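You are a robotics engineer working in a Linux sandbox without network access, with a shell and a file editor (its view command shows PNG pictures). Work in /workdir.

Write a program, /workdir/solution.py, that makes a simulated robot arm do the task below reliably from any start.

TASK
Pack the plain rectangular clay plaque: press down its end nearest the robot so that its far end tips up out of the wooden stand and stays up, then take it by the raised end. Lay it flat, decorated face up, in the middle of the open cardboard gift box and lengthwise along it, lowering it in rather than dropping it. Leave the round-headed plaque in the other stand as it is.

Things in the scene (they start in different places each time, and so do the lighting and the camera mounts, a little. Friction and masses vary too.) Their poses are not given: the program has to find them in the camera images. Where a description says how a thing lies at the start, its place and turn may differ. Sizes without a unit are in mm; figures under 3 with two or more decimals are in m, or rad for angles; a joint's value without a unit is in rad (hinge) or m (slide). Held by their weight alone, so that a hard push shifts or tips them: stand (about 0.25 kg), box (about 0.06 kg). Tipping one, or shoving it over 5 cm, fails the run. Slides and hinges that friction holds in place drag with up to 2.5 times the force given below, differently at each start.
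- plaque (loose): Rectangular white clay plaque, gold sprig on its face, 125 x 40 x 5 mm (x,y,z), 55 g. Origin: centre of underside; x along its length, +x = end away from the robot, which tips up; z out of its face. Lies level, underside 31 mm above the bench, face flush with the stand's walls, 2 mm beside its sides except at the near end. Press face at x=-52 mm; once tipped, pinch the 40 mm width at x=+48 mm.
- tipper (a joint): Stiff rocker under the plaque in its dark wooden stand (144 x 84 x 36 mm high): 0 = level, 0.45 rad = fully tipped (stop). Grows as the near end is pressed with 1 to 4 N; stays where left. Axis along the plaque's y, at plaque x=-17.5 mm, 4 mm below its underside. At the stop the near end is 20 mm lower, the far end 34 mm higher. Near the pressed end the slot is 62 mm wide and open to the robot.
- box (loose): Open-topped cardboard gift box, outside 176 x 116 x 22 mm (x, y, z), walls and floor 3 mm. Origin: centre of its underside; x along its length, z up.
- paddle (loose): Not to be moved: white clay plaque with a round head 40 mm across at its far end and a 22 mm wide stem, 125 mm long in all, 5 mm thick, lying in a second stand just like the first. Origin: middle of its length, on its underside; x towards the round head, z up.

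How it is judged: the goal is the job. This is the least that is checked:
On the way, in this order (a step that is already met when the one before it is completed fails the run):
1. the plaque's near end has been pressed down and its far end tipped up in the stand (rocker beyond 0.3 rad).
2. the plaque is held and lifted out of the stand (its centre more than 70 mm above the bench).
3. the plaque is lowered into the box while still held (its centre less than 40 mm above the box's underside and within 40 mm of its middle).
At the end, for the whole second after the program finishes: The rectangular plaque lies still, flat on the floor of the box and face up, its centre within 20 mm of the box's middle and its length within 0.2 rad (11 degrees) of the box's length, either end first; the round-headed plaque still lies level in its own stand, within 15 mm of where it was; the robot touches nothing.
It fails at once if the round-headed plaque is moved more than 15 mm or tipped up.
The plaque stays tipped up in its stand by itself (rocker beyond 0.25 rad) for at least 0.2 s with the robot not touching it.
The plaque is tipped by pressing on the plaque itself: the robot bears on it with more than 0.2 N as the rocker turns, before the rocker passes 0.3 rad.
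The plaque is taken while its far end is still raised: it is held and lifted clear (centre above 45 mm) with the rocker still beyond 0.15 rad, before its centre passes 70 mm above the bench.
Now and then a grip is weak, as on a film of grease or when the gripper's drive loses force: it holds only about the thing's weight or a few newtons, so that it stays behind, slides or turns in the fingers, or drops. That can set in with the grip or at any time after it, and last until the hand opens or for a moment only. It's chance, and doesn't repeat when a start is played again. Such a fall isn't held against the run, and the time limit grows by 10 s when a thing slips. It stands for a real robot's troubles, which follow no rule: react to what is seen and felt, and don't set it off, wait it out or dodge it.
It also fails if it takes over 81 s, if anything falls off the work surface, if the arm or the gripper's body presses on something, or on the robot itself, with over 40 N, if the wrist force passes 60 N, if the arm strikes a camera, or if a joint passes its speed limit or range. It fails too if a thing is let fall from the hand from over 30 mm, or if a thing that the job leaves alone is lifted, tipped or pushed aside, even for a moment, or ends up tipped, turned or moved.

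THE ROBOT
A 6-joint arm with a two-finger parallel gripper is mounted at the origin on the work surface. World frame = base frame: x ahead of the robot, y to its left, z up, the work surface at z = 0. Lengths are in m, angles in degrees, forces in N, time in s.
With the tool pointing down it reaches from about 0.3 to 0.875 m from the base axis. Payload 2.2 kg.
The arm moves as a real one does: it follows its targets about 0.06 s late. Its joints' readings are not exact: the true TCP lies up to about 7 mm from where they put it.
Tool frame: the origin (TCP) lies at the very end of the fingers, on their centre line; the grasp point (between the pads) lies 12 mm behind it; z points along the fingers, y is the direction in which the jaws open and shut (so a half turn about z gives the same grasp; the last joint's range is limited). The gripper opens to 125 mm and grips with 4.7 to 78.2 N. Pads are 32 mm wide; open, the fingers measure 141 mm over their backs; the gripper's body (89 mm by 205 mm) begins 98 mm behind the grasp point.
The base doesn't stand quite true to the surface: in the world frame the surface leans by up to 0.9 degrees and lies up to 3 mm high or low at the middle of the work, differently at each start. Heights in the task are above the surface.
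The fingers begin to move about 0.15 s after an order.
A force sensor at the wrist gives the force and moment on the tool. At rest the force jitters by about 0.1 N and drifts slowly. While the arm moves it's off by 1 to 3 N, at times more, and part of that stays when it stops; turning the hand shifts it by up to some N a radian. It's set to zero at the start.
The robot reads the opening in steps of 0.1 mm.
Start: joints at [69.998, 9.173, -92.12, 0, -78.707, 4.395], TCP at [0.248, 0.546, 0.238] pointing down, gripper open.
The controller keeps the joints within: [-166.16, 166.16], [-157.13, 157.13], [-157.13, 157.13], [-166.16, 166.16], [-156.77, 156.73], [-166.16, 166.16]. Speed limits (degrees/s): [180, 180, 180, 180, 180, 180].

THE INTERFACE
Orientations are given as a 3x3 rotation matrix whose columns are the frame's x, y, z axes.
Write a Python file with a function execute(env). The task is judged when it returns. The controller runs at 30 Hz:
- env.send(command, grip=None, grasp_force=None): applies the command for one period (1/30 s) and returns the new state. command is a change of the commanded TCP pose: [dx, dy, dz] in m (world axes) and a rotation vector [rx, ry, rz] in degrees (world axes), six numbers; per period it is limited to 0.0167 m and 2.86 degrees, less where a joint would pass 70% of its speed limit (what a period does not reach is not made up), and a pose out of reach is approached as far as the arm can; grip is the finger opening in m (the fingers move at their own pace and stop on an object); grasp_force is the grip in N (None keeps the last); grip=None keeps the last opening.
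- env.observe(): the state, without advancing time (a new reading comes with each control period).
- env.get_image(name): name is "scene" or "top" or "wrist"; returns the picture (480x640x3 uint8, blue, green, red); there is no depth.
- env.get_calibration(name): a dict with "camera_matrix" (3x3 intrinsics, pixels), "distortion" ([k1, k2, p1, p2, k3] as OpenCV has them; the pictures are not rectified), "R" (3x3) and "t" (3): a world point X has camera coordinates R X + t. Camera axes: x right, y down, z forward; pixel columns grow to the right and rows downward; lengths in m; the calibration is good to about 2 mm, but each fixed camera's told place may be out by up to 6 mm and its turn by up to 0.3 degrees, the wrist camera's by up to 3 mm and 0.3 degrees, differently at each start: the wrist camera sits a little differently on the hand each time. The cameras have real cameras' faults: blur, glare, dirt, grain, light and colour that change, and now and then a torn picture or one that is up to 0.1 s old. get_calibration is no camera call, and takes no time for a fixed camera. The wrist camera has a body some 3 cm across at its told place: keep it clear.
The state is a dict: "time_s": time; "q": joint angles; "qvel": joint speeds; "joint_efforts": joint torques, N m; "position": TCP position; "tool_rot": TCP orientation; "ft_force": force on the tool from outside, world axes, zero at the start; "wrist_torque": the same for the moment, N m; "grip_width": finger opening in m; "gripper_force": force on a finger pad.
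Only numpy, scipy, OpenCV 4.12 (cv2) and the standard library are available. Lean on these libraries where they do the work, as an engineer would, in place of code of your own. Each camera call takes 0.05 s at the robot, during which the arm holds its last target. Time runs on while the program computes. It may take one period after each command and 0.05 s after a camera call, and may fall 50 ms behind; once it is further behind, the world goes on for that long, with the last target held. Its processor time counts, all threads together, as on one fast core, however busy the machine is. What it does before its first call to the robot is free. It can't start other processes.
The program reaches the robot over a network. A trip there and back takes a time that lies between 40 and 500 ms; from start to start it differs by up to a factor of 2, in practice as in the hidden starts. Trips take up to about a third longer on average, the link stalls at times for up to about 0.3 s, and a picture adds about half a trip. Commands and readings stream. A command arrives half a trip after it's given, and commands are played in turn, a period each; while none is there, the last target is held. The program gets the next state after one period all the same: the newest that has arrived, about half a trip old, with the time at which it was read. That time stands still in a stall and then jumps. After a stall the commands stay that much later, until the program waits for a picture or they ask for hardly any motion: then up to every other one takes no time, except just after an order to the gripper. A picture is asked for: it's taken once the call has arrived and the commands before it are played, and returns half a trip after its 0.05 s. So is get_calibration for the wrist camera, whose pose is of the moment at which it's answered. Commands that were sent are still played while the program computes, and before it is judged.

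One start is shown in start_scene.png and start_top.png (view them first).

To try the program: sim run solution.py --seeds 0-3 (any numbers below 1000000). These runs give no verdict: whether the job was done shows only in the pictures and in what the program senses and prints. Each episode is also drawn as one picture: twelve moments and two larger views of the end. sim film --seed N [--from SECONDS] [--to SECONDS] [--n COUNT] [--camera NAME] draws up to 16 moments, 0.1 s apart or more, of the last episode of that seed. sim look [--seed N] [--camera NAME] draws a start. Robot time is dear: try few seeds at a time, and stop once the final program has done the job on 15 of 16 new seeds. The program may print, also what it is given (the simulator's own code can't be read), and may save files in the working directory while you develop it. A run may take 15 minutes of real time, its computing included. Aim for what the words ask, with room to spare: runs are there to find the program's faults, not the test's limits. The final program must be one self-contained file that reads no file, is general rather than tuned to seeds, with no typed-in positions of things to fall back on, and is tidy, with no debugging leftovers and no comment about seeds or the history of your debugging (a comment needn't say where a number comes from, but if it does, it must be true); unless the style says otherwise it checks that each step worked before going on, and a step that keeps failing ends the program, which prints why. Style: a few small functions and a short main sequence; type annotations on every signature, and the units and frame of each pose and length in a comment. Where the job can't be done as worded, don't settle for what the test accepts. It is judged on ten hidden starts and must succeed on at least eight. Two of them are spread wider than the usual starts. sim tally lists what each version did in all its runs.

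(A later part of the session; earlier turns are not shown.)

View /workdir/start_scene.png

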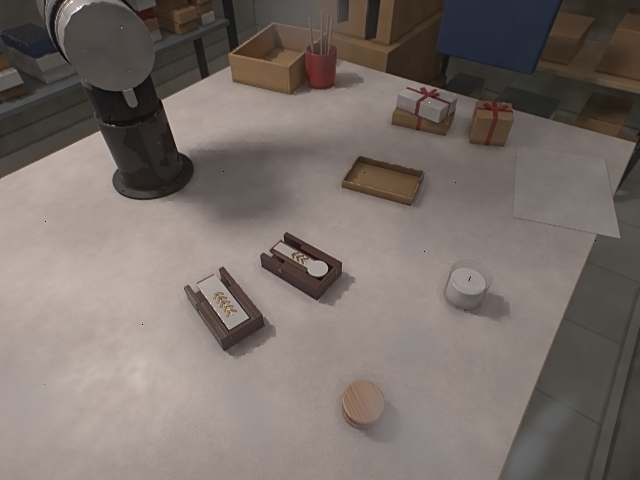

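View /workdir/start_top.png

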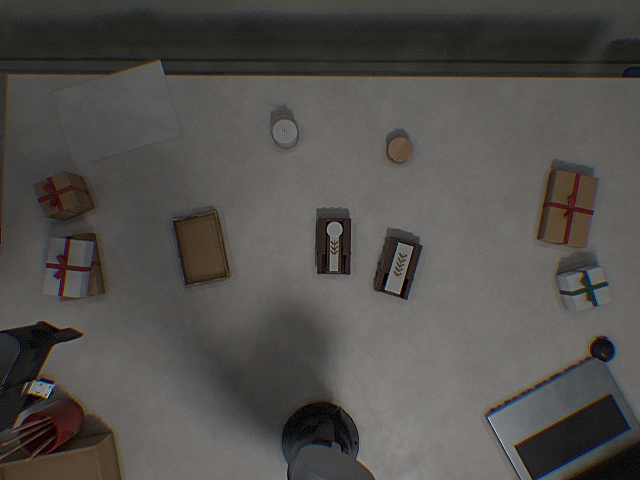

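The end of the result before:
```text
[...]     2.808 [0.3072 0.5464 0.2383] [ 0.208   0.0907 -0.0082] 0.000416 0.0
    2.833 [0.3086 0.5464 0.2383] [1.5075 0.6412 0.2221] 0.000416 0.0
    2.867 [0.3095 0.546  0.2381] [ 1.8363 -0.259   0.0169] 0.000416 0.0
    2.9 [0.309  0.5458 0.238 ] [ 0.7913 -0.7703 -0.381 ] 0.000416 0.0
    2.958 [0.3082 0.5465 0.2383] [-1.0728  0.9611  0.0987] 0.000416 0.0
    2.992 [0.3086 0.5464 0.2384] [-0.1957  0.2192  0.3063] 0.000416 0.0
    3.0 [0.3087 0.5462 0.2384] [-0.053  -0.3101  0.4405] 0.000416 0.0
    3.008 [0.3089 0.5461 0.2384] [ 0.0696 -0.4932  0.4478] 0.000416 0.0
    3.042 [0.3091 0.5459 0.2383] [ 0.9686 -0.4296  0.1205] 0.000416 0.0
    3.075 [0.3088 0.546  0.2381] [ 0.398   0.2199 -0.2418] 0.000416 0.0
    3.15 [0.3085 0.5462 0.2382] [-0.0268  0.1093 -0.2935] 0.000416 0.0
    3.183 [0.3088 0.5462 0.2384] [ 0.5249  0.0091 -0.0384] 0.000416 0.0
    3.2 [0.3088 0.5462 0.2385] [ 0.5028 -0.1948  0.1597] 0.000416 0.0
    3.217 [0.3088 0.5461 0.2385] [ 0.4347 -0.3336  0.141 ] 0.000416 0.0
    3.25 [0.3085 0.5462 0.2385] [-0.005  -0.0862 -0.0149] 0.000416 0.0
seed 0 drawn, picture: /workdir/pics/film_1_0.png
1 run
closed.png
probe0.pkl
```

```bash
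cd /workdir; mkdir -p looks; for i in $(seq 1 12); do cp pics/look_$i.png looks/top_$((i-1)).png; done
time for s in $(seq 12 59); do f=$(sim look --seed $s --camera top | awk '{print $2}'); mv $f looks/top_$s.png; done
python3 -c "
import cv2,numpy as np
ims=[cv2.imread(f'looks/top_{i}.png')[100:380,100:540] for i in range(12,60)]
for k in range(2):
  a=ims[24*k:24*k+24]
  cv2.imwrite(f'm{k}.png',np.vstack([np.hstack(a[4*r:4*r+4]) for r in range(6)]))
"
```

View /workdir/m0.png

View /workdir/m1.png

View /workdir/data/closed.png

View /workdir/pics/film_1_0.png

```text

real	1m7.988s
user	0m1.260s
sys	0m0.302s
```

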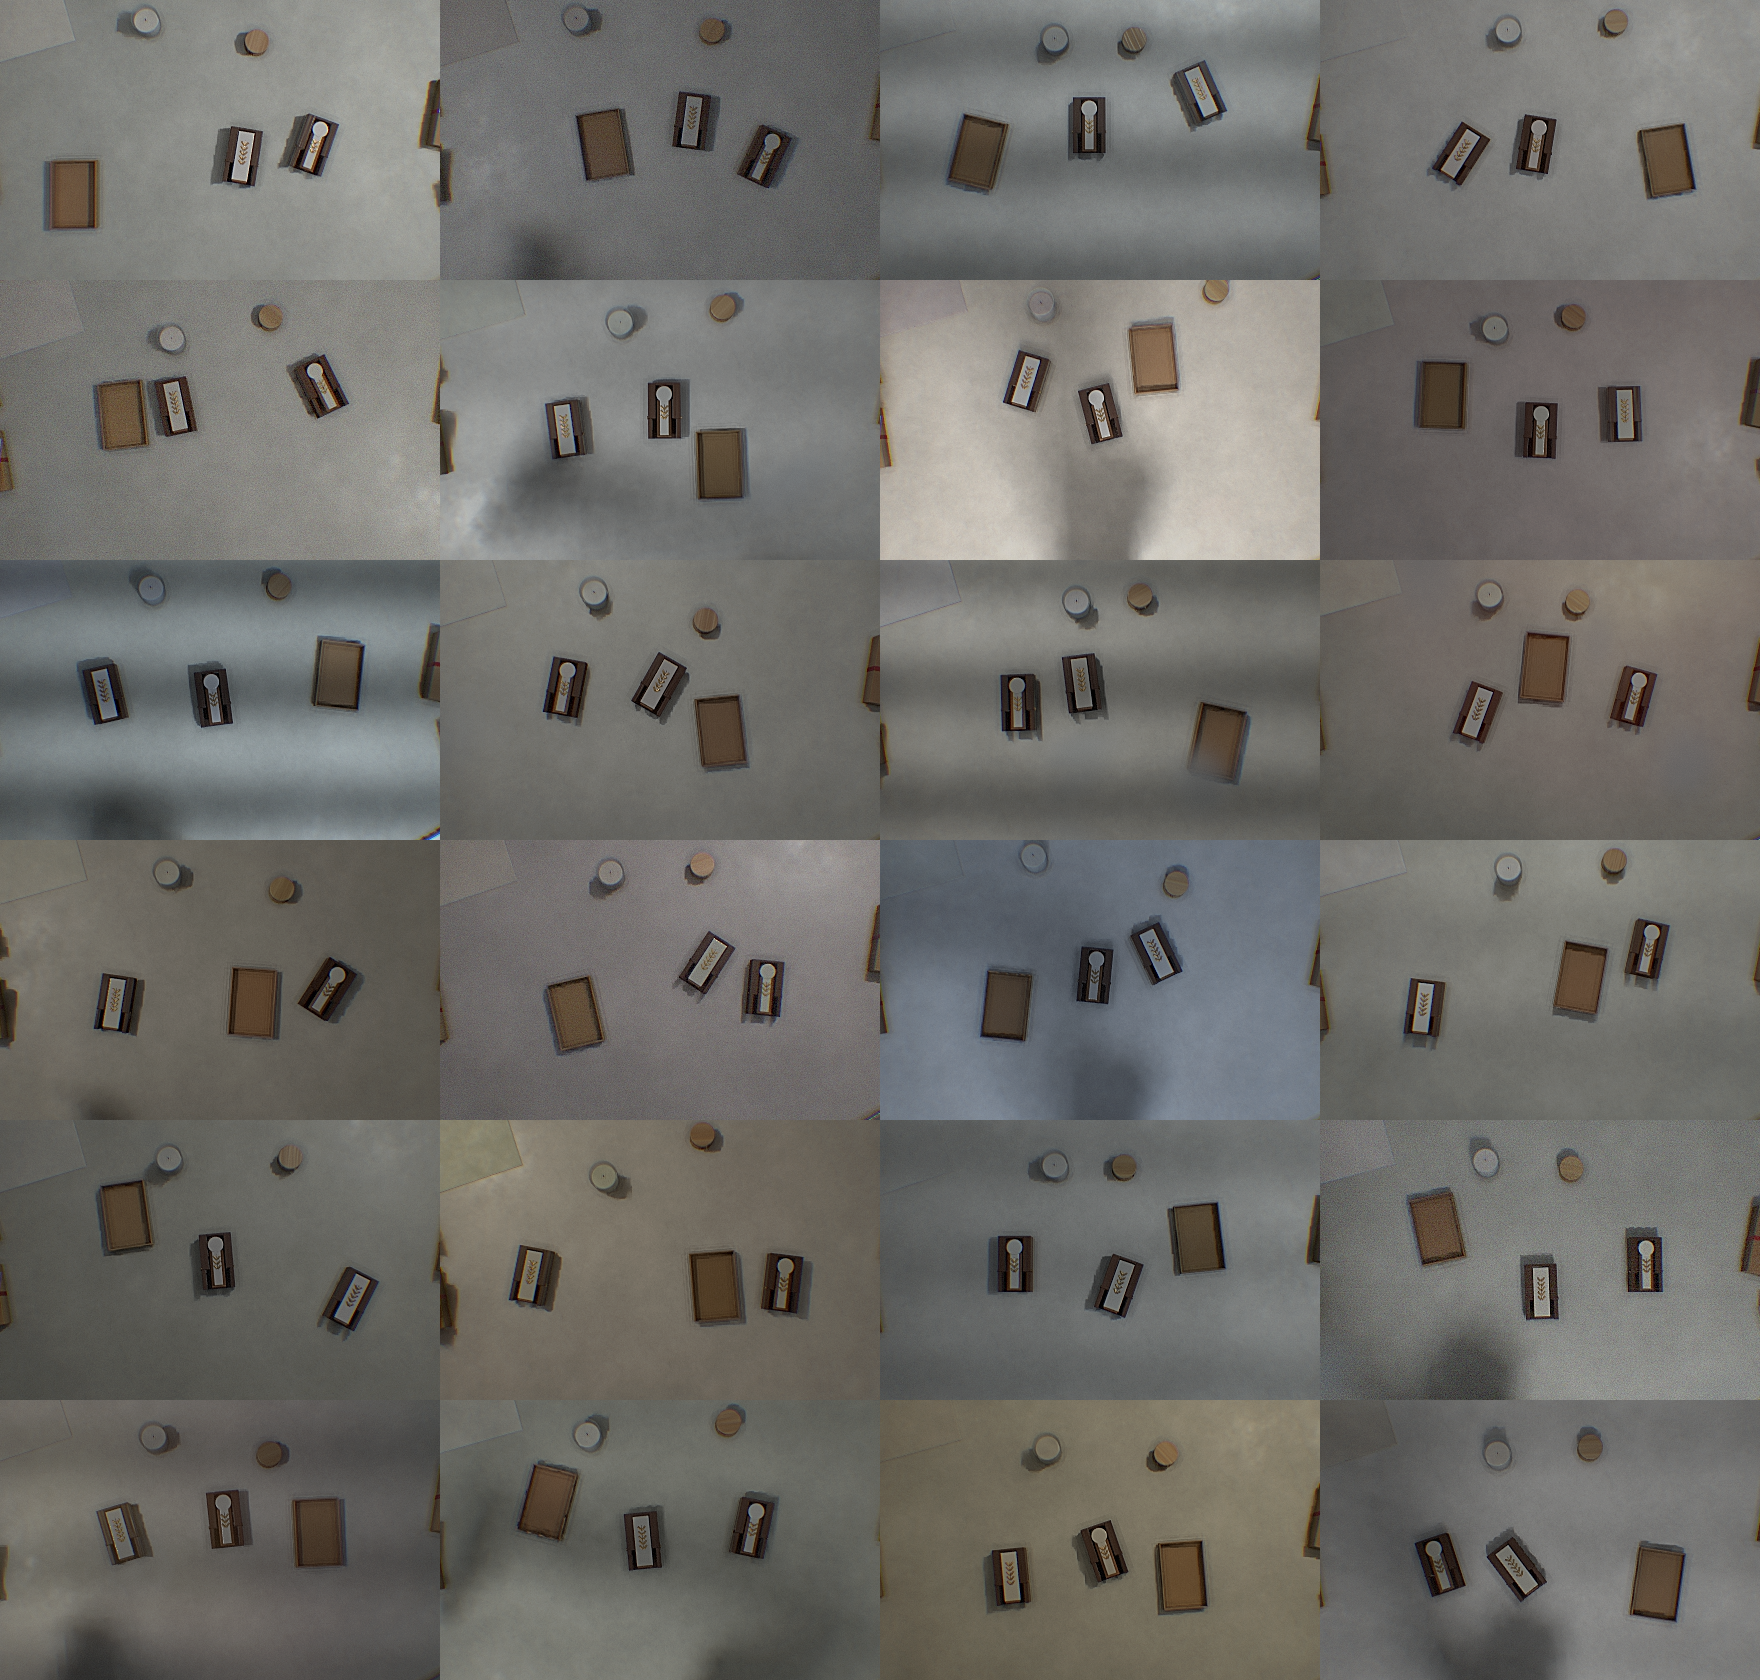

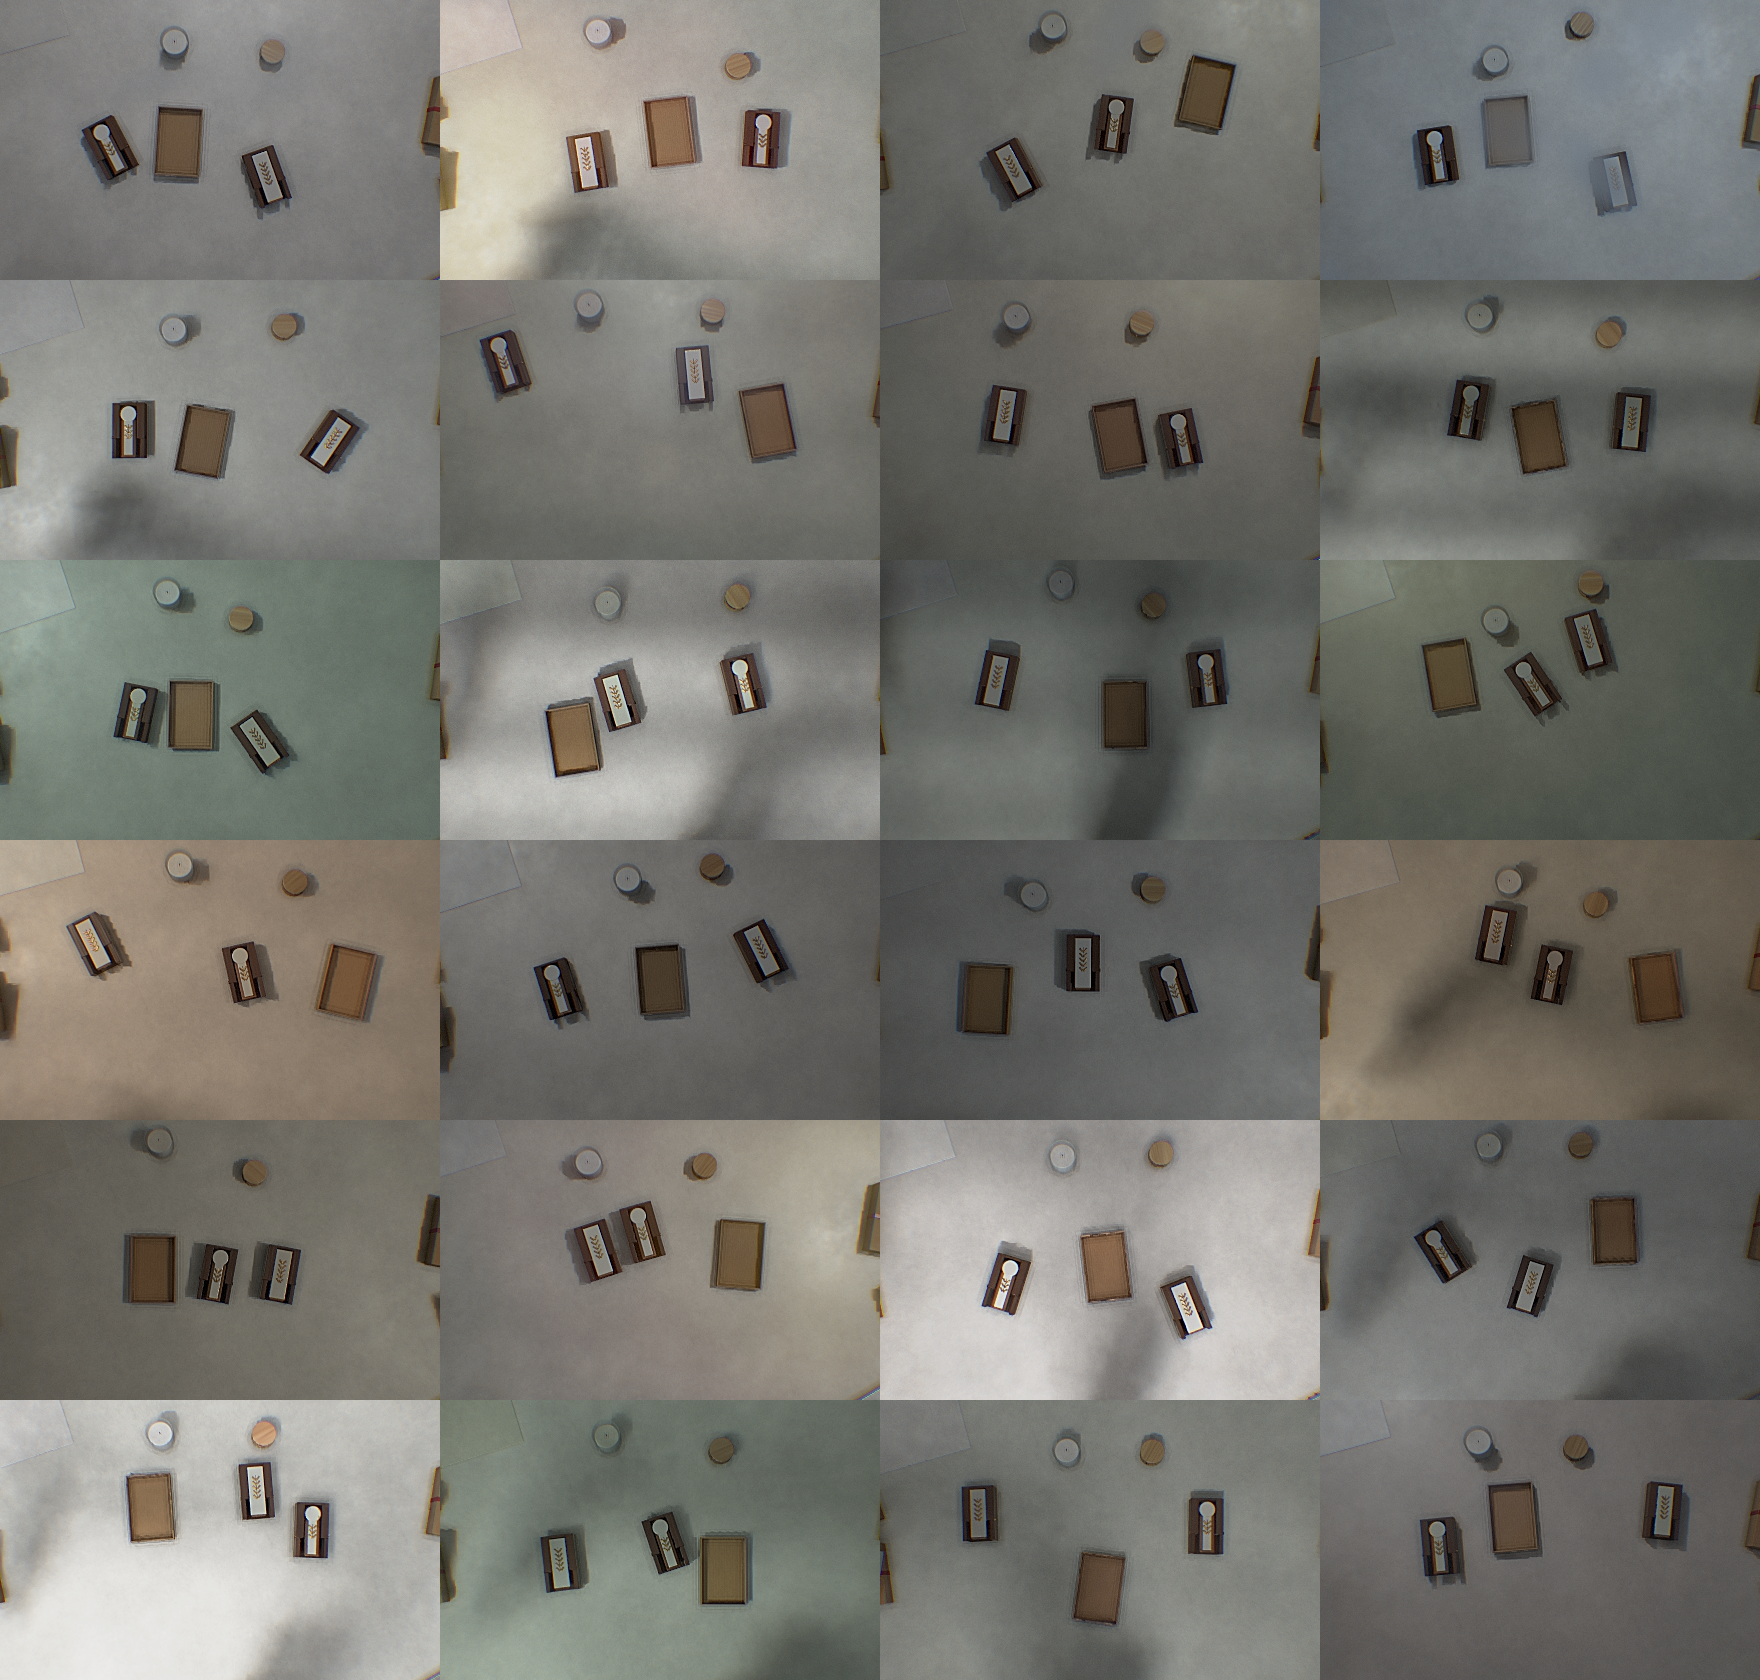

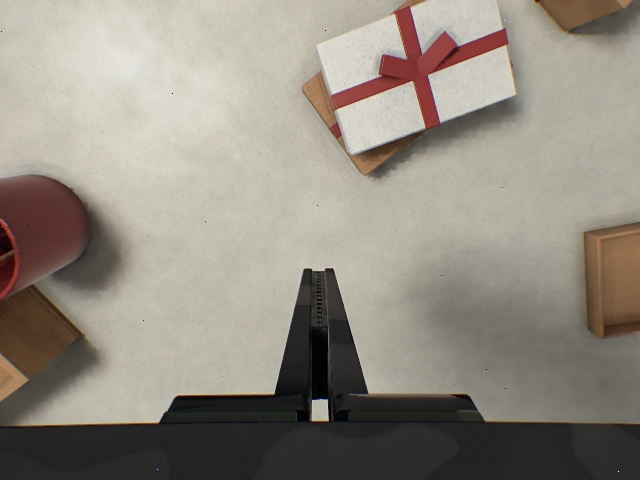

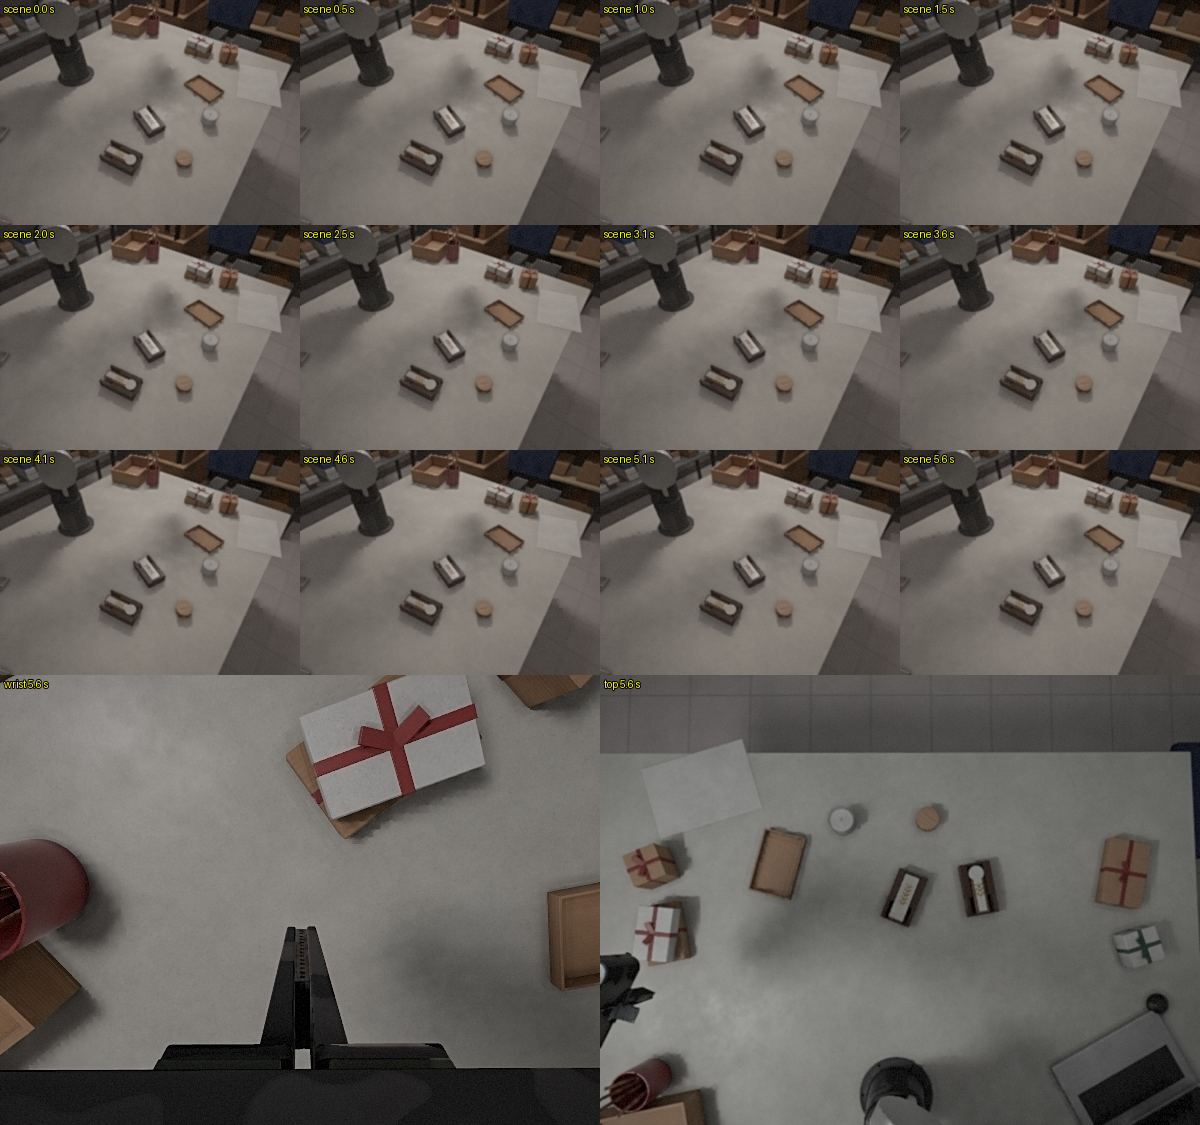

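```bash
cd /workdir; cat > top_dev.py <<'E'
import numpy as np, cv2, pickle, time, sys
from scipy.spatial.transform import Rotation
cal=pickle.load(open('data/probe0.pkl','rb'))['top'][1]
def project(cal,P):
    P=np.asarray(P,float); X=P@cal['R'].T+cal['t']; xy=X[...,:2]/X[...,2:]
    r2=(xy**2).sum(-1,keepdims=True); k=cal['distortion']; K=cal['camera_matrix']
    return xy*(1+k[0]*r2+k[1]*r2**2)*[K[0,0],K[1,1]]+K[:2,2]
CELL=0.003
def plan(img,cal,z,x0=0.2,x1=0.95,y0=-0.75,y1=0.75):
    xs=np.arange(x0,x1,CELL); ys=np.arange(y0,y1,CELL)
    X,Y=np.meshgrid(xs,ys,indexing='ij')
    uv=project(cal,np.stack([X,Y,np.full_like(X,z)],-1)).astype(np.float32)
    return cv2.remap(img,uv,None,cv2.INTER_LINEAR,borderMode=cv2.BORDER_REPLICATE),xs,ys
def rect(x,y,l,w):
    return np.clip(0.5-np.maximum(abs(x)-l/2,abs(y)-w/2)/CELL,0,1)
def stand(x,y,face):
    return 1-rect(x,y,.144,.084)+face, rect(x,y,.144+.016,.084+.016)
def plaque(x,y): return stand(x,y,rect(x,y,.125,.04)-0.4*rect(x,y,.06,.02))
def paddle(x,y): return stand(x,y,np.maximum(rect(x,y,.125,.022),np.clip(.5-(np.hypot(x-.0425,y)-.02)/CELL,0,1))-0.4*rect(x+.005,y,.04,.02))
def box(x,y): return rect(x,y,.176,.116), rect(x,y,.2,.14)
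def match(im,pat,yaws,half=0.125):
    n=int(half/CELL); g=np.arange(-n,n+1)*CELL; X,Y=np.meshgrid(g,g,indexing='ij')
    out=[]
    for a in yaws:
        x=X*np.cos(a)+Y*np.sin(a); y=-X*np.sin(a)+Y*np.cos(a)
        t,m=pat(x,y); m=(m>.5).astype(np.float32); t=(t-t[m>0].mean())*m; t/=np.linalg.norm(t)
        num=cv2.filter2D(im,-1,t.astype(np.float32)); m/=m.sum()
        var=cv2.filter2D(im*im,-1,m)-cv2.filter2D(im,-1,m)**2
        out.append(num/np.sqrt((np.maximum(var,0)+1e-4)*(m>0).sum()))
    out=np.array(out); return out.max(0),np.asarray(yaws)[out.argmax(0)]
def peaks(S,A,xs,ys,n=3):
    S=S.copy();r=[]
    for _ in range(n):
        i,j=np.unravel_index(S.argmax(),S.shape); r.append((round(float(S[i,j]),2),round(xs[i],3),round(ys[j],3),round(np.degrees(A[i,j])))); cv2.circle(S,(int(j),int(i)),25,-1,-1)
    return r
for s in range(60):
    img=cv2.imread(f'looks/top_{s}.png'); t=time.time()
    L=np.log(cv2.GaussianBlur(img.astype(np.float32),(0,0),0.7)+8)
    P,xs,ys=plan(L,cal,0.036); g=P.mean(-1); g-=g.mean()
    yaws=np.radians(np.arange(-66,67,6))
    a=peaks(*match(g,plaque,yaws),xs,ys); b=peaks(*match(g,paddle,yaws),xs,ys,2)
    P,xs,ys=plan(L,cal,0.02); w=cv2.GaussianBlur(P[...,2]-P[...,0],(0,0),1)
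    c=peaks(*match(w,box,np.radians(np.arange(-90,90,6))),xs,ys)
    f=lambda r:' '.join('%.2f(%.2f,%.2f,%d)'%q for q in r)
    print(s,f(a),'|',f(b),'|',f(c),round(time.time()-t,2))
E
python3 top_dev.py
```

```text
0 0.74(0.54,-0.02,-24) 0.65(0.56,-0.23,12) 0.52(0.63,0.34,-12) | 0.76(0.56,-0.23,12) 0.50(0.54,-0.02,-24) | 0.82(0.64,0.32,-12) 0.69(0.60,-0.63,-12) 0.57(0.63,0.75,-90) 1.23
1 0.83(0.58,-0.21,42) 0.59(0.50,-0.02,12) 0.53(0.59,-0.58,-12) | 0.83(0.50,-0.02,12) 0.62(0.57,-0.21,42) | 0.88(0.42,0.25,0) 0.78(0.61,-0.61,-12) 0.59(0.62,0.63,-72) 1.18
2 0.72(0.60,0.26,-18) 0.64(0.53,-0.19,-12) 0.55(0.53,0.04,-12) | 0.81(0.53,-0.19,-12) 0.54(0.60,0.25,-18) | 0.92(0.52,0.03,-12) 0.78(0.59,-0.61,-12) 0.60(0.64,0.64,-90) 1.21
3 0.80(0.43,-0.23,-6) 0.62(0.59,-0.08,-6) 0.52(0.58,0.25,0) | 0.79(0.59,-0.08,-6) 0.58(0.43,-0.23,-12) | 0.80(0.57,0.23,0) 0.69(0.60,-0.65,-12) 0.57(0.66,0.61,84) 1.24
4 0.87(0.66,0.20,-12) 0.67(0.56,-0.22,-12) 0.56(0.57,-0.61,-12) | 0.80(0.56,-0.23,-12) 0.66(0.66,0.20,-12) | 0.90(0.55,-0.08,0) 0.70(0.58,-0.63,-12) 0.56(0.64,0.60,-72) 1.21
5 0.79(0.46,-0.06,-6) 0.57(0.60,0.25,-24) 0.50(0.49,-0.28,-6) | 0.62(0.60,0.25,-24) 0.59(0.46,-0.06,-6) | 0.91(0.50,-0.30,-6) 0.75(0.61,-0.61,-12) 0.65(0.64,0.65,-78) 1.22
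6 0.87(0.55,0.09,-6) 0.68(0.56,0.26,-18) 0.52(0.57,-0.59,-12) | 0.82(0.56,0.26,-18) 0.66(0.55,0.09,-6) | 0.92(0.65,-0.26,6) 0.73(0.59,-0.62,-12) 0.62(0.64,0.64,-72) 1.21
7 0.79(0.60,-0.10,-24) 0.70(0.47,-0.23,6) 0.46(0.57,-0.62,-12) | 0.82(0.47,-0.23,6) 0.59(0.60,-0.10,-24) | 0.86(0.43,0.30,-6) 0.67(0.58,-0.65,-12) 0.57(0.65,0.61,-72) 1.25
8 0.81(0.52,0.32,30) 0.64(0.38,0.11,6) 0.61(0.61,-0.58,-12) | 0.80(0.38,0.11,6) 0.59(0.61,-0.58,-12) | 0.87(0.46,-0.12,-12) 0.67(0.58,-0.61,-12) 0.54(0.66,0.65,-84) 1.22
9 0.83(0.59,-0.09,-12) 0.65(0.64,-0.25,18) 0.52(0.61,0.26,-12) | 0.78(0.64,-0.25,18) 0.61(0.59,-0.09,-12) | 0.86(0.62,0.24,-12) 0.72(0.61,-0.61,-12) 0.61(0.62,0.63,-72) 1.22
10 0.87(0.49,-0.06,-42) 0.60(0.52,-0.24,6) 0.52(0.59,-0.58,-12) | 0.80(0.52,-0.25,6) 0.66(0.49,-0.06,-42) | 0.91(0.54,0.19,-6) 0.77(0.60,-0.61,-12) 0.62(0.68,0.64,-72) 1.19
11 0.76(0.48,0.12,-18) 0.63(0.60,-0.02,-6) 0.62(0.58,-0.60,-12) | 0.84(0.60,-0.02,-6) 0.63(0.58,-0.60,-12) | 0.82(0.43,-0.14,0) 0.63(0.60,-0.65,-12) 0.60(0.63,0.61,-72) 1.2
12 0.75(0.49,-0.07,-12) 0.53(0.52,-0.25,-18) 0.52(0.41,0.34,0) | 0.66(0.52,-0.25,-18) 0.54(0.49,-0.07,-12) | 0.88(0.40,0.36,0) 0.60(0.59,-0.61,-12) 0.58(0.64,0.65,-84) 1.2
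13 0.82(0.58,-0.09,-6) 0.64(0.49,-0.28,-24) 0.51(0.53,0.15,12) | 0.81(0.49,-0.28,-24) 0.63(0.58,-0.09,-6) | 0.88(0.52,0.13,12) 0.76(0.61,-0.62,-12) 0.62(0.63,0.63,-78) 1.24
14 0.73(0.65,-0.27,24) 0.59(0.63,-0.60,-12) 0.59(0.57,0.02,0) | 0.76(0.57,0.01,0) 0.59(0.63,-0.60,-12) | 0.93(0.51,0.30,-12) 0.70(0.61,-0.61,-12) 0.60(0.67,0.65,-90) 1.22
15 0.81(0.50,0.19,-30) 0.65(0.58,-0.61,-12) 0.65(0.52,0.00,-12) | 0.80(0.52,0.00,-12) 0.64(0.50,0.19,-30) | 0.83(0.48,-0.33,6) 0.68(0.60,-0.63,-12) 0.58(0.65,0.61,-72) 1.26
16 0.85(0.57,0.10,12) 0.59(0.62,-0.61,-12) 0.59(0.62,-0.27,24) | 0.69(0.62,-0.27,24) 0.61(0.57,0.10,12) | 0.92(0.55,0.24,6) 0.66(0.60,-0.65,-6) 0.58(0.60,0.62,-78) 1.25
17 0.70(0.51,0.23,6) 0.58(0.56,-0.02,0) 0.50(0.40,-0.15,0) | 0.79(0.56,-0.02,0) 0.50(0.51,0.23,6) | 0.93(0.42,-0.16,0) 0.68(0.60,-0.65,-12) 0.66(0.66,0.62,-72) 1.32
18 0.86(0.64,0.18,-18) 0.65(0.55,-0.01,12) 0.54(0.59,-0.61,-12) | 0.83(0.55,-0.01,12) 0.65(0.64,0.18,-18) | 0.94(0.69,-0.15,6) 0.63(0.61,-0.64,-12) 0.60(0.67,0.60,-72) 1.29
19 0.74(0.55,-0.23,0) 0.61(0.61,-0.58,-12) 0.61(0.51,-0.01,0) | 0.78(0.51,-0.01,0) 0.61(0.61,-0.58,-12) | 0.89(0.60,0.24,0) 0.70(0.59,-0.61,-12) 0.60(0.63,0.65,-78) 1.32
20 0.84(0.55,0.28,12) 0.65(0.54,0.01,6) 0.64(0.60,-0.57,-12) | 0.82(0.54,0.01,6) 0.64(0.60,-0.57,-12) | 0.86(0.60,-0.31,-6) 0.59(0.61,-0.60,-18) 0.52(0.64,0.65,-90) 1.32
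21 0.83(0.57,-0.01,-30) 0.63(0.57,0.23,-12) 0.46(0.58,-0.57,-12) | 0.67(0.57,0.23,-12) 0.61(0.57,-0.01,-30) | 0.95(0.46,-0.16,6) 0.73(0.60,-0.60,-12) 0.56(0.61,0.72,-90) 1.25
22 0.78(0.57,0.04,6) 0.64(0.53,0.20,0) 0.44(0.59,-0.62,-12) | 0.75(0.53,0.20,0) 0.58(0.57,0.04,6) | 0.67(0.61,-0.65,-12) 0.66(0.43,-0.31,-12) 0.50(0.64,0.63,-66) 1.26
23 0.82(0.50,0.15,-18) 0.64(0.54,-0.25,-18) 0.58(0.58,-0.59,-12) | 0.81(0.54,-0.25,-18) 0.62(0.50,0.15,-18) | 0.91(0.62,-0.02,-6) 0.73(0.60,-0.61,-12) 0.61(0.66,0.63,-90) 1.25
24 0.70(0.51,-0.28,-36) 0.61(0.48,0.26,-12) 0.51(0.49,-0.08,-6) | 0.80(0.51,-0.28,-36) 0.50(0.46,-0.12,-6) | 0.95(0.48,-0.09,-6) 0.71(0.58,-0.65,-12) 0.61(0.64,0.62,-90) 1.25
25 0.80(0.57,-0.13,-36) 0.62(0.64,-0.59,-12) 0.61(0.51,-0.28,-6) | 0.71(0.51,-0.28,-6) 0.63(0.57,-0.13,-36) | 0.92(0.45,0.20,12) 0.65(0.63,-0.61,-12) 0.59(0.63,0.63,-78) 1.27
26 0.84(0.60,-0.15,24) 0.66(0.55,0.00,-6) 0.54(0.58,-0.59,-12) | 0.86(0.55,0.00,-6) 0.62(0.60,-0.15,24) | 0.91(0.47,0.23,-6) 0.83(0.59,-0.62,-12) 0.62(0.66,0.62,-72) 1.26
27 0.78(0.46,0.28,-6) 0.67(0.61,-0.28,-12) 0.50(0.62,-0.61,-12) | 0.81(0.61,-0.28,-12) 0.58(0.46,0.28,-6) | 0.93(0.54,-0.11,-12) 0.78(0.60,-0.63,-12) 0.59(0.67,0.61,-78) 1.28
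28 0.75(0.43,-0.34,-30) 0.65(0.56,-0.61,-12) 0.57(0.53,-0.00,6) | 0.77(0.53,-0.00,6) 0.61(0.60,-0.61,-12) | 0.89(0.65,0.23,6) 0.66(0.58,-0.66,-12) 0.59(0.62,0.61,-90) 1.27
29 0.72(0.50,0.32,-12) 0.67(0.47,-0.32,-6) 0.50(0.48,-0.13,6) | 0.79(0.47,-0.32,-6) 0.53(0.50,0.32,-12) | 0.94(0.47,-0.15,6) 0.68(0.61,-0.65,-12) 0.60(0.61,0.62,-90) 1.27
30 0.79(0.47,-0.06,-18) 0.68(0.52,0.20,0) 0.54(0.60,-0.28,6) | 0.81(0.52,0.21,0) 0.58(0.58,-0.58,-12) | 0.85(0.59,-0.26,6) 0.60(0.60,0.65,-78) 0.54(0.60,-0.63,-12) 1.24
31 0.80(0.45,-0.01,0) 0.65(0.52,-0.28,0) 0.60(0.60,-0.58,-12) | 0.76(0.52,-0.28,0) 0.60(0.45,-0.01,0) | 0.95(0.62,0.25,12) 0.74(0.57,-0.59,-12) 0.57(0.63,0.65,-90) 1.25
32 0.72(0.55,0.24,18) 0.67(0.58,-0.02,6) 0.48(0.54,-0.24,0) | 0.85(0.59,-0.02,6) 0.51(0.55,0.24,18) | 0.92(0.55,-0.26,0) 0.71(0.63,-0.62,-12) 0.66(0.64,0.65,-78) 1.27
33 0.83(0.53,0.03,6) 0.63(0.56,-0.25,-12) 0.60(0.59,-0.62,-12) | 0.76(0.56,-0.25,-12) 0.59(0.53,0.03,6) | 0.89(0.64,0.28,-12) 0.64(0.61,-0.67,-12) 0.59(0.67,0.64,-78) 1.24
34 0.81(0.44,0.22,6) 0.65(0.59,-0.59,-12) 0.61(0.50,-0.02,18) | 0.77(0.50,-0.02,18) 0.62(0.60,-0.59,-12) | 0.87(0.44,-0.22,6) 0.65(0.59,-0.61,-12) 0.58(0.64,0.64,-84) 1.24
35 0.83(0.46,0.05,36) 0.75(0.47,0.24,18) 0.63(0.59,-0.61,-12) | 0.80(0.47,0.24,18) 0.59(0.46,0.05,36) | 0.87(0.42,-0.31,-12) 0.63(0.61,-0.64,-12) 0.62(0.62,0.64,-72) 1.24
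36 0.79(0.44,-0.13,18) 0.63(0.52,0.27,30) 0.52(0.61,-0.58,-12) | 0.74(0.52,0.27,30) 0.57(0.44,-0.13,18) | 0.94(0.53,0.09,-6) 0.79(0.60,-0.60,-12) 0.60(0.65,0.75,-90) 1.24
37 0.72(0.48,0.17,6) 0.67(0.53,-0.27,-6) 0.56(0.57,-0.02,6) | 0.77(0.53,-0.27,-6) 0.52(0.48,0.17,12) | 0.92(0.55,-0.04,6) 0.72(0.62,0.62,-72) 0.69(0.60,-0.65,-12) 1.28
38 0.80(0.46,0.21,30) 0.65(0.59,-0.61,-12) 0.60(0.57,-0.04,-6) | 0.75(0.57,-0.05,-6) 0.62(0.63,-0.62,-12) | 0.84(0.65,-0.28,-12) 0.62(0.61,-0.64,-12) 0.59(0.67,0.62,-78) 1.21
39 0.73(0.42,-0.20,12) 0.65(0.49,0.25,6) 0.64(0.59,-0.58,-12) | 0.79(0.49,0.25,6) 0.62(0.62,-0.58,-12) | 0.82(0.56,0.07,6) 0.68(0.61,-0.60,-12) 0.59(0.62,0.65,-90) 1.28
40 0.84(0.48,-0.29,-36) 0.62(0.51,0.22,0) 0.52(0.47,0.05,-12) | 0.73(0.51,0.22,0) 0.62(0.48,-0.29,-36) | 0.93(0.48,0.03,-12) 0.74(0.60,-0.64,-12) 0.65(0.62,0.61,-72) 1.25
41 0.77(0.65,-0.10,6) 0.61(0.69,0.39,18) 0.56(0.64,-0.61,-12) | 0.69(0.69,0.39,18) 0.58(0.40,-0.65,18) | 0.92(0.53,-0.28,12) 0.70(0.62,-0.63,-12) 0.60(0.65,0.65,-90) 1.28
42 0.75(0.55,0.23,-6) 0.59(0.61,-0.58,-12) 0.57(0.48,-0.22,12) | 0.74(0.48,-0.22,12) 0.60(0.62,-0.58,-12) | 0.94(0.49,-0.06,12) 0.71(0.60,-0.60,-12) 0.53(0.67,0.70,-90) 1.27
43 0.84(0.53,-0.24,-6) 0.63(0.56,0.17,-12) 0.53(0.58,-0.61,-12) | 0.79(0.56,0.17,-12) 0.58(0.53,-0.24,-6) | 0.95(0.49,-0.01,12) 0.65(0.60,-0.64,-12) 0.62(0.65,0.65,-72) 1.27
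44 0.81(0.43,-0.11,36) 0.61(0.50,0.20,-12) 0.52(0.51,0.08,0) | 0.71(0.50,0.20,-12) 0.59(0.43,-0.11,36) | 0.92(0.50,0.06,0) 0.73(0.61,-0.63,-6) 0.58(0.61,0.64,-72) 1.24
45 0.74(0.53,0.10,18) 0.62(0.57,-0.23,12) 0.60(0.63,-0.63,-12) | 0.74(0.57,-0.23,12) 0.59(0.63,-0.63,-12) | 0.86(0.43,0.21,12) 0.66(0.61,-0.65,-12) 0.59(0.64,0.63,-72) 1.25
46 0.85(0.58,0.25,-12) 0.62(0.58,-0.28,6) 0.58(0.61,-0.59,-12) | 0.78(0.59,-0.28,6) 0.62(0.58,0.25,-12) | 0.94(0.50,-0.07,0) 0.74(0.63,-0.62,-12) 0.61(0.65,0.63,-72) 1.26
47 0.75(0.68,-0.14,18) 0.68(0.57,0.01,36) 0.46(0.61,-0.61,-12) | 0.82(0.57,0.01,36) 0.52(0.20,0.75,0) | 0.90(0.60,0.22,12) 0.70(0.64,-0.65,-12) 0.57(0.63,0.65,-90) 1.23
48 0.65(0.55,-0.07,12) 0.60(0.63,0.31,24) 0.52(0.55,-0.32,-12) | 0.79(0.55,-0.07,12) 0.48(0.55,-0.32,-18) | 0.88(0.53,-0.33,-12) 0.65(0.60,-0.66,-12) 0.58(0.67,0.62,-72) 1.27
49 0.84(0.60,-0.27,24) 0.64(0.51,0.25,18) 0.48(0.55,0.01,6) | 0.73(0.51,0.25,18) 0.59(0.60,-0.27,24) | 0.92(0.53,-0.01,6) 0.67(0.61,-0.64,-12) 0.54(0.62,0.61,-72) 1.24
50 0.83(0.58,0.03,0) 0.62(0.51,-0.20,18) 0.58(0.64,-0.61,-12) | 0.72(0.51,-0.20,18) 0.58(0.58,0.03,0) | 0.87(0.49,0.28,-6) 0.65(0.61,-0.64,-12) 0.55(0.64,0.65,-90) 1.27
51 0.79(0.65,0.10,-12) 0.63(0.55,-0.04,-12) 0.48(0.50,-0.29,6) | 0.83(0.55,-0.04,-12) 0.59(0.65,0.10,-12) | 0.93(0.51,-0.31,6) 0.71(0.58,-0.62,-12) 0.65(0.64,0.63,-72) 1.25
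52 0.75(0.49,-0.17,-12) 0.60(0.50,-0.00,-12) 0.54(0.61,-0.58,-12) | 0.77(0.50,-0.00,-12) 0.58(0.50,-0.16,-12) | 0.94(0.51,0.16,0) 0.76(0.60,-0.61,-12) 0.56(0.62,0.66,-84) 1.29
53 0.83(0.56,0.15,18) 0.64(0.60,0.03,18) 0.54(0.56,-0.23,-6) | 0.80(0.60,0.03,18) 0.58(0.56,0.15,18) | 0.85(0.55,-0.21,-6) 0.62(0.64,-0.58,-12) 0.58(0.64,0.72,-90) 1.26
54 0.75(0.41,-0.23,18) 0.67(0.47,0.23,-18) 0.57(0.60,-0.59,-12) | 0.80(0.47,0.23,-18) 0.57(0.64,-0.60,-12) | 0.95(0.52,-0.03,6) 0.77(0.62,-0.62,-12) 0.62(0.64,0.64,-72) 1.3
55 0.81(0.47,0.01,-18) 0.63(0.56,0.24,30) 0.56(0.59,-0.59,-12) | 0.80(0.55,0.24,30) 0.61(0.47,0.01,-18) | 0.93(0.61,-0.20,0) 0.77(0.61,-0.62,-12) 0.60(0.66,0.63,-72) 1.27
56 0.83(0.66,-0.10,6) 0.62(0.56,-0.24,0) 0.55(0.61,-0.58,-12) | 0.78(0.56,-0.25,0) 0.63(0.66,-0.10,6) | 0.93(0.62,0.17,6) 0.76(0.63,-0.61,-12) 0.60(0.63,0.64,-66) 1.3
57 0.77(0.48,0.24,6) 0.61(0.53,-0.02,18) 0.51(0.63,-0.62,-12) | 0.82(0.53,-0.02,18) 0.53(0.48,0.24,6) | 0.92(0.46,-0.17,0) 0.69(0.61,-0.65,-12) 0.61(0.64,0.61,-72) 1.25
58 0.84(0.60,0.30,0) 0.70(0.57,-0.28,0) 0.61(0.56,-0.62,-12) | 0.84(0.57,-0.28,0) 0.65(0.60,0.30,0) | 0.93(0.41,-0.01,-6) 0.64(0.57,-0.65,-12) 0.58(0.63,0.59,-72) 1.23
59 0.78(0.60,-0.33,-6) 0.63(0.52,0.24,6) 0.44(0.60,0.07,6) | 0.74(0.52,0.25,6) 0.52(0.60,-0.32,-6) | 0.91(0.59,0.06,6) 0.73(0.59,-0.61,-12) 0.60(0.65,0.75,-90) 1.28
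```

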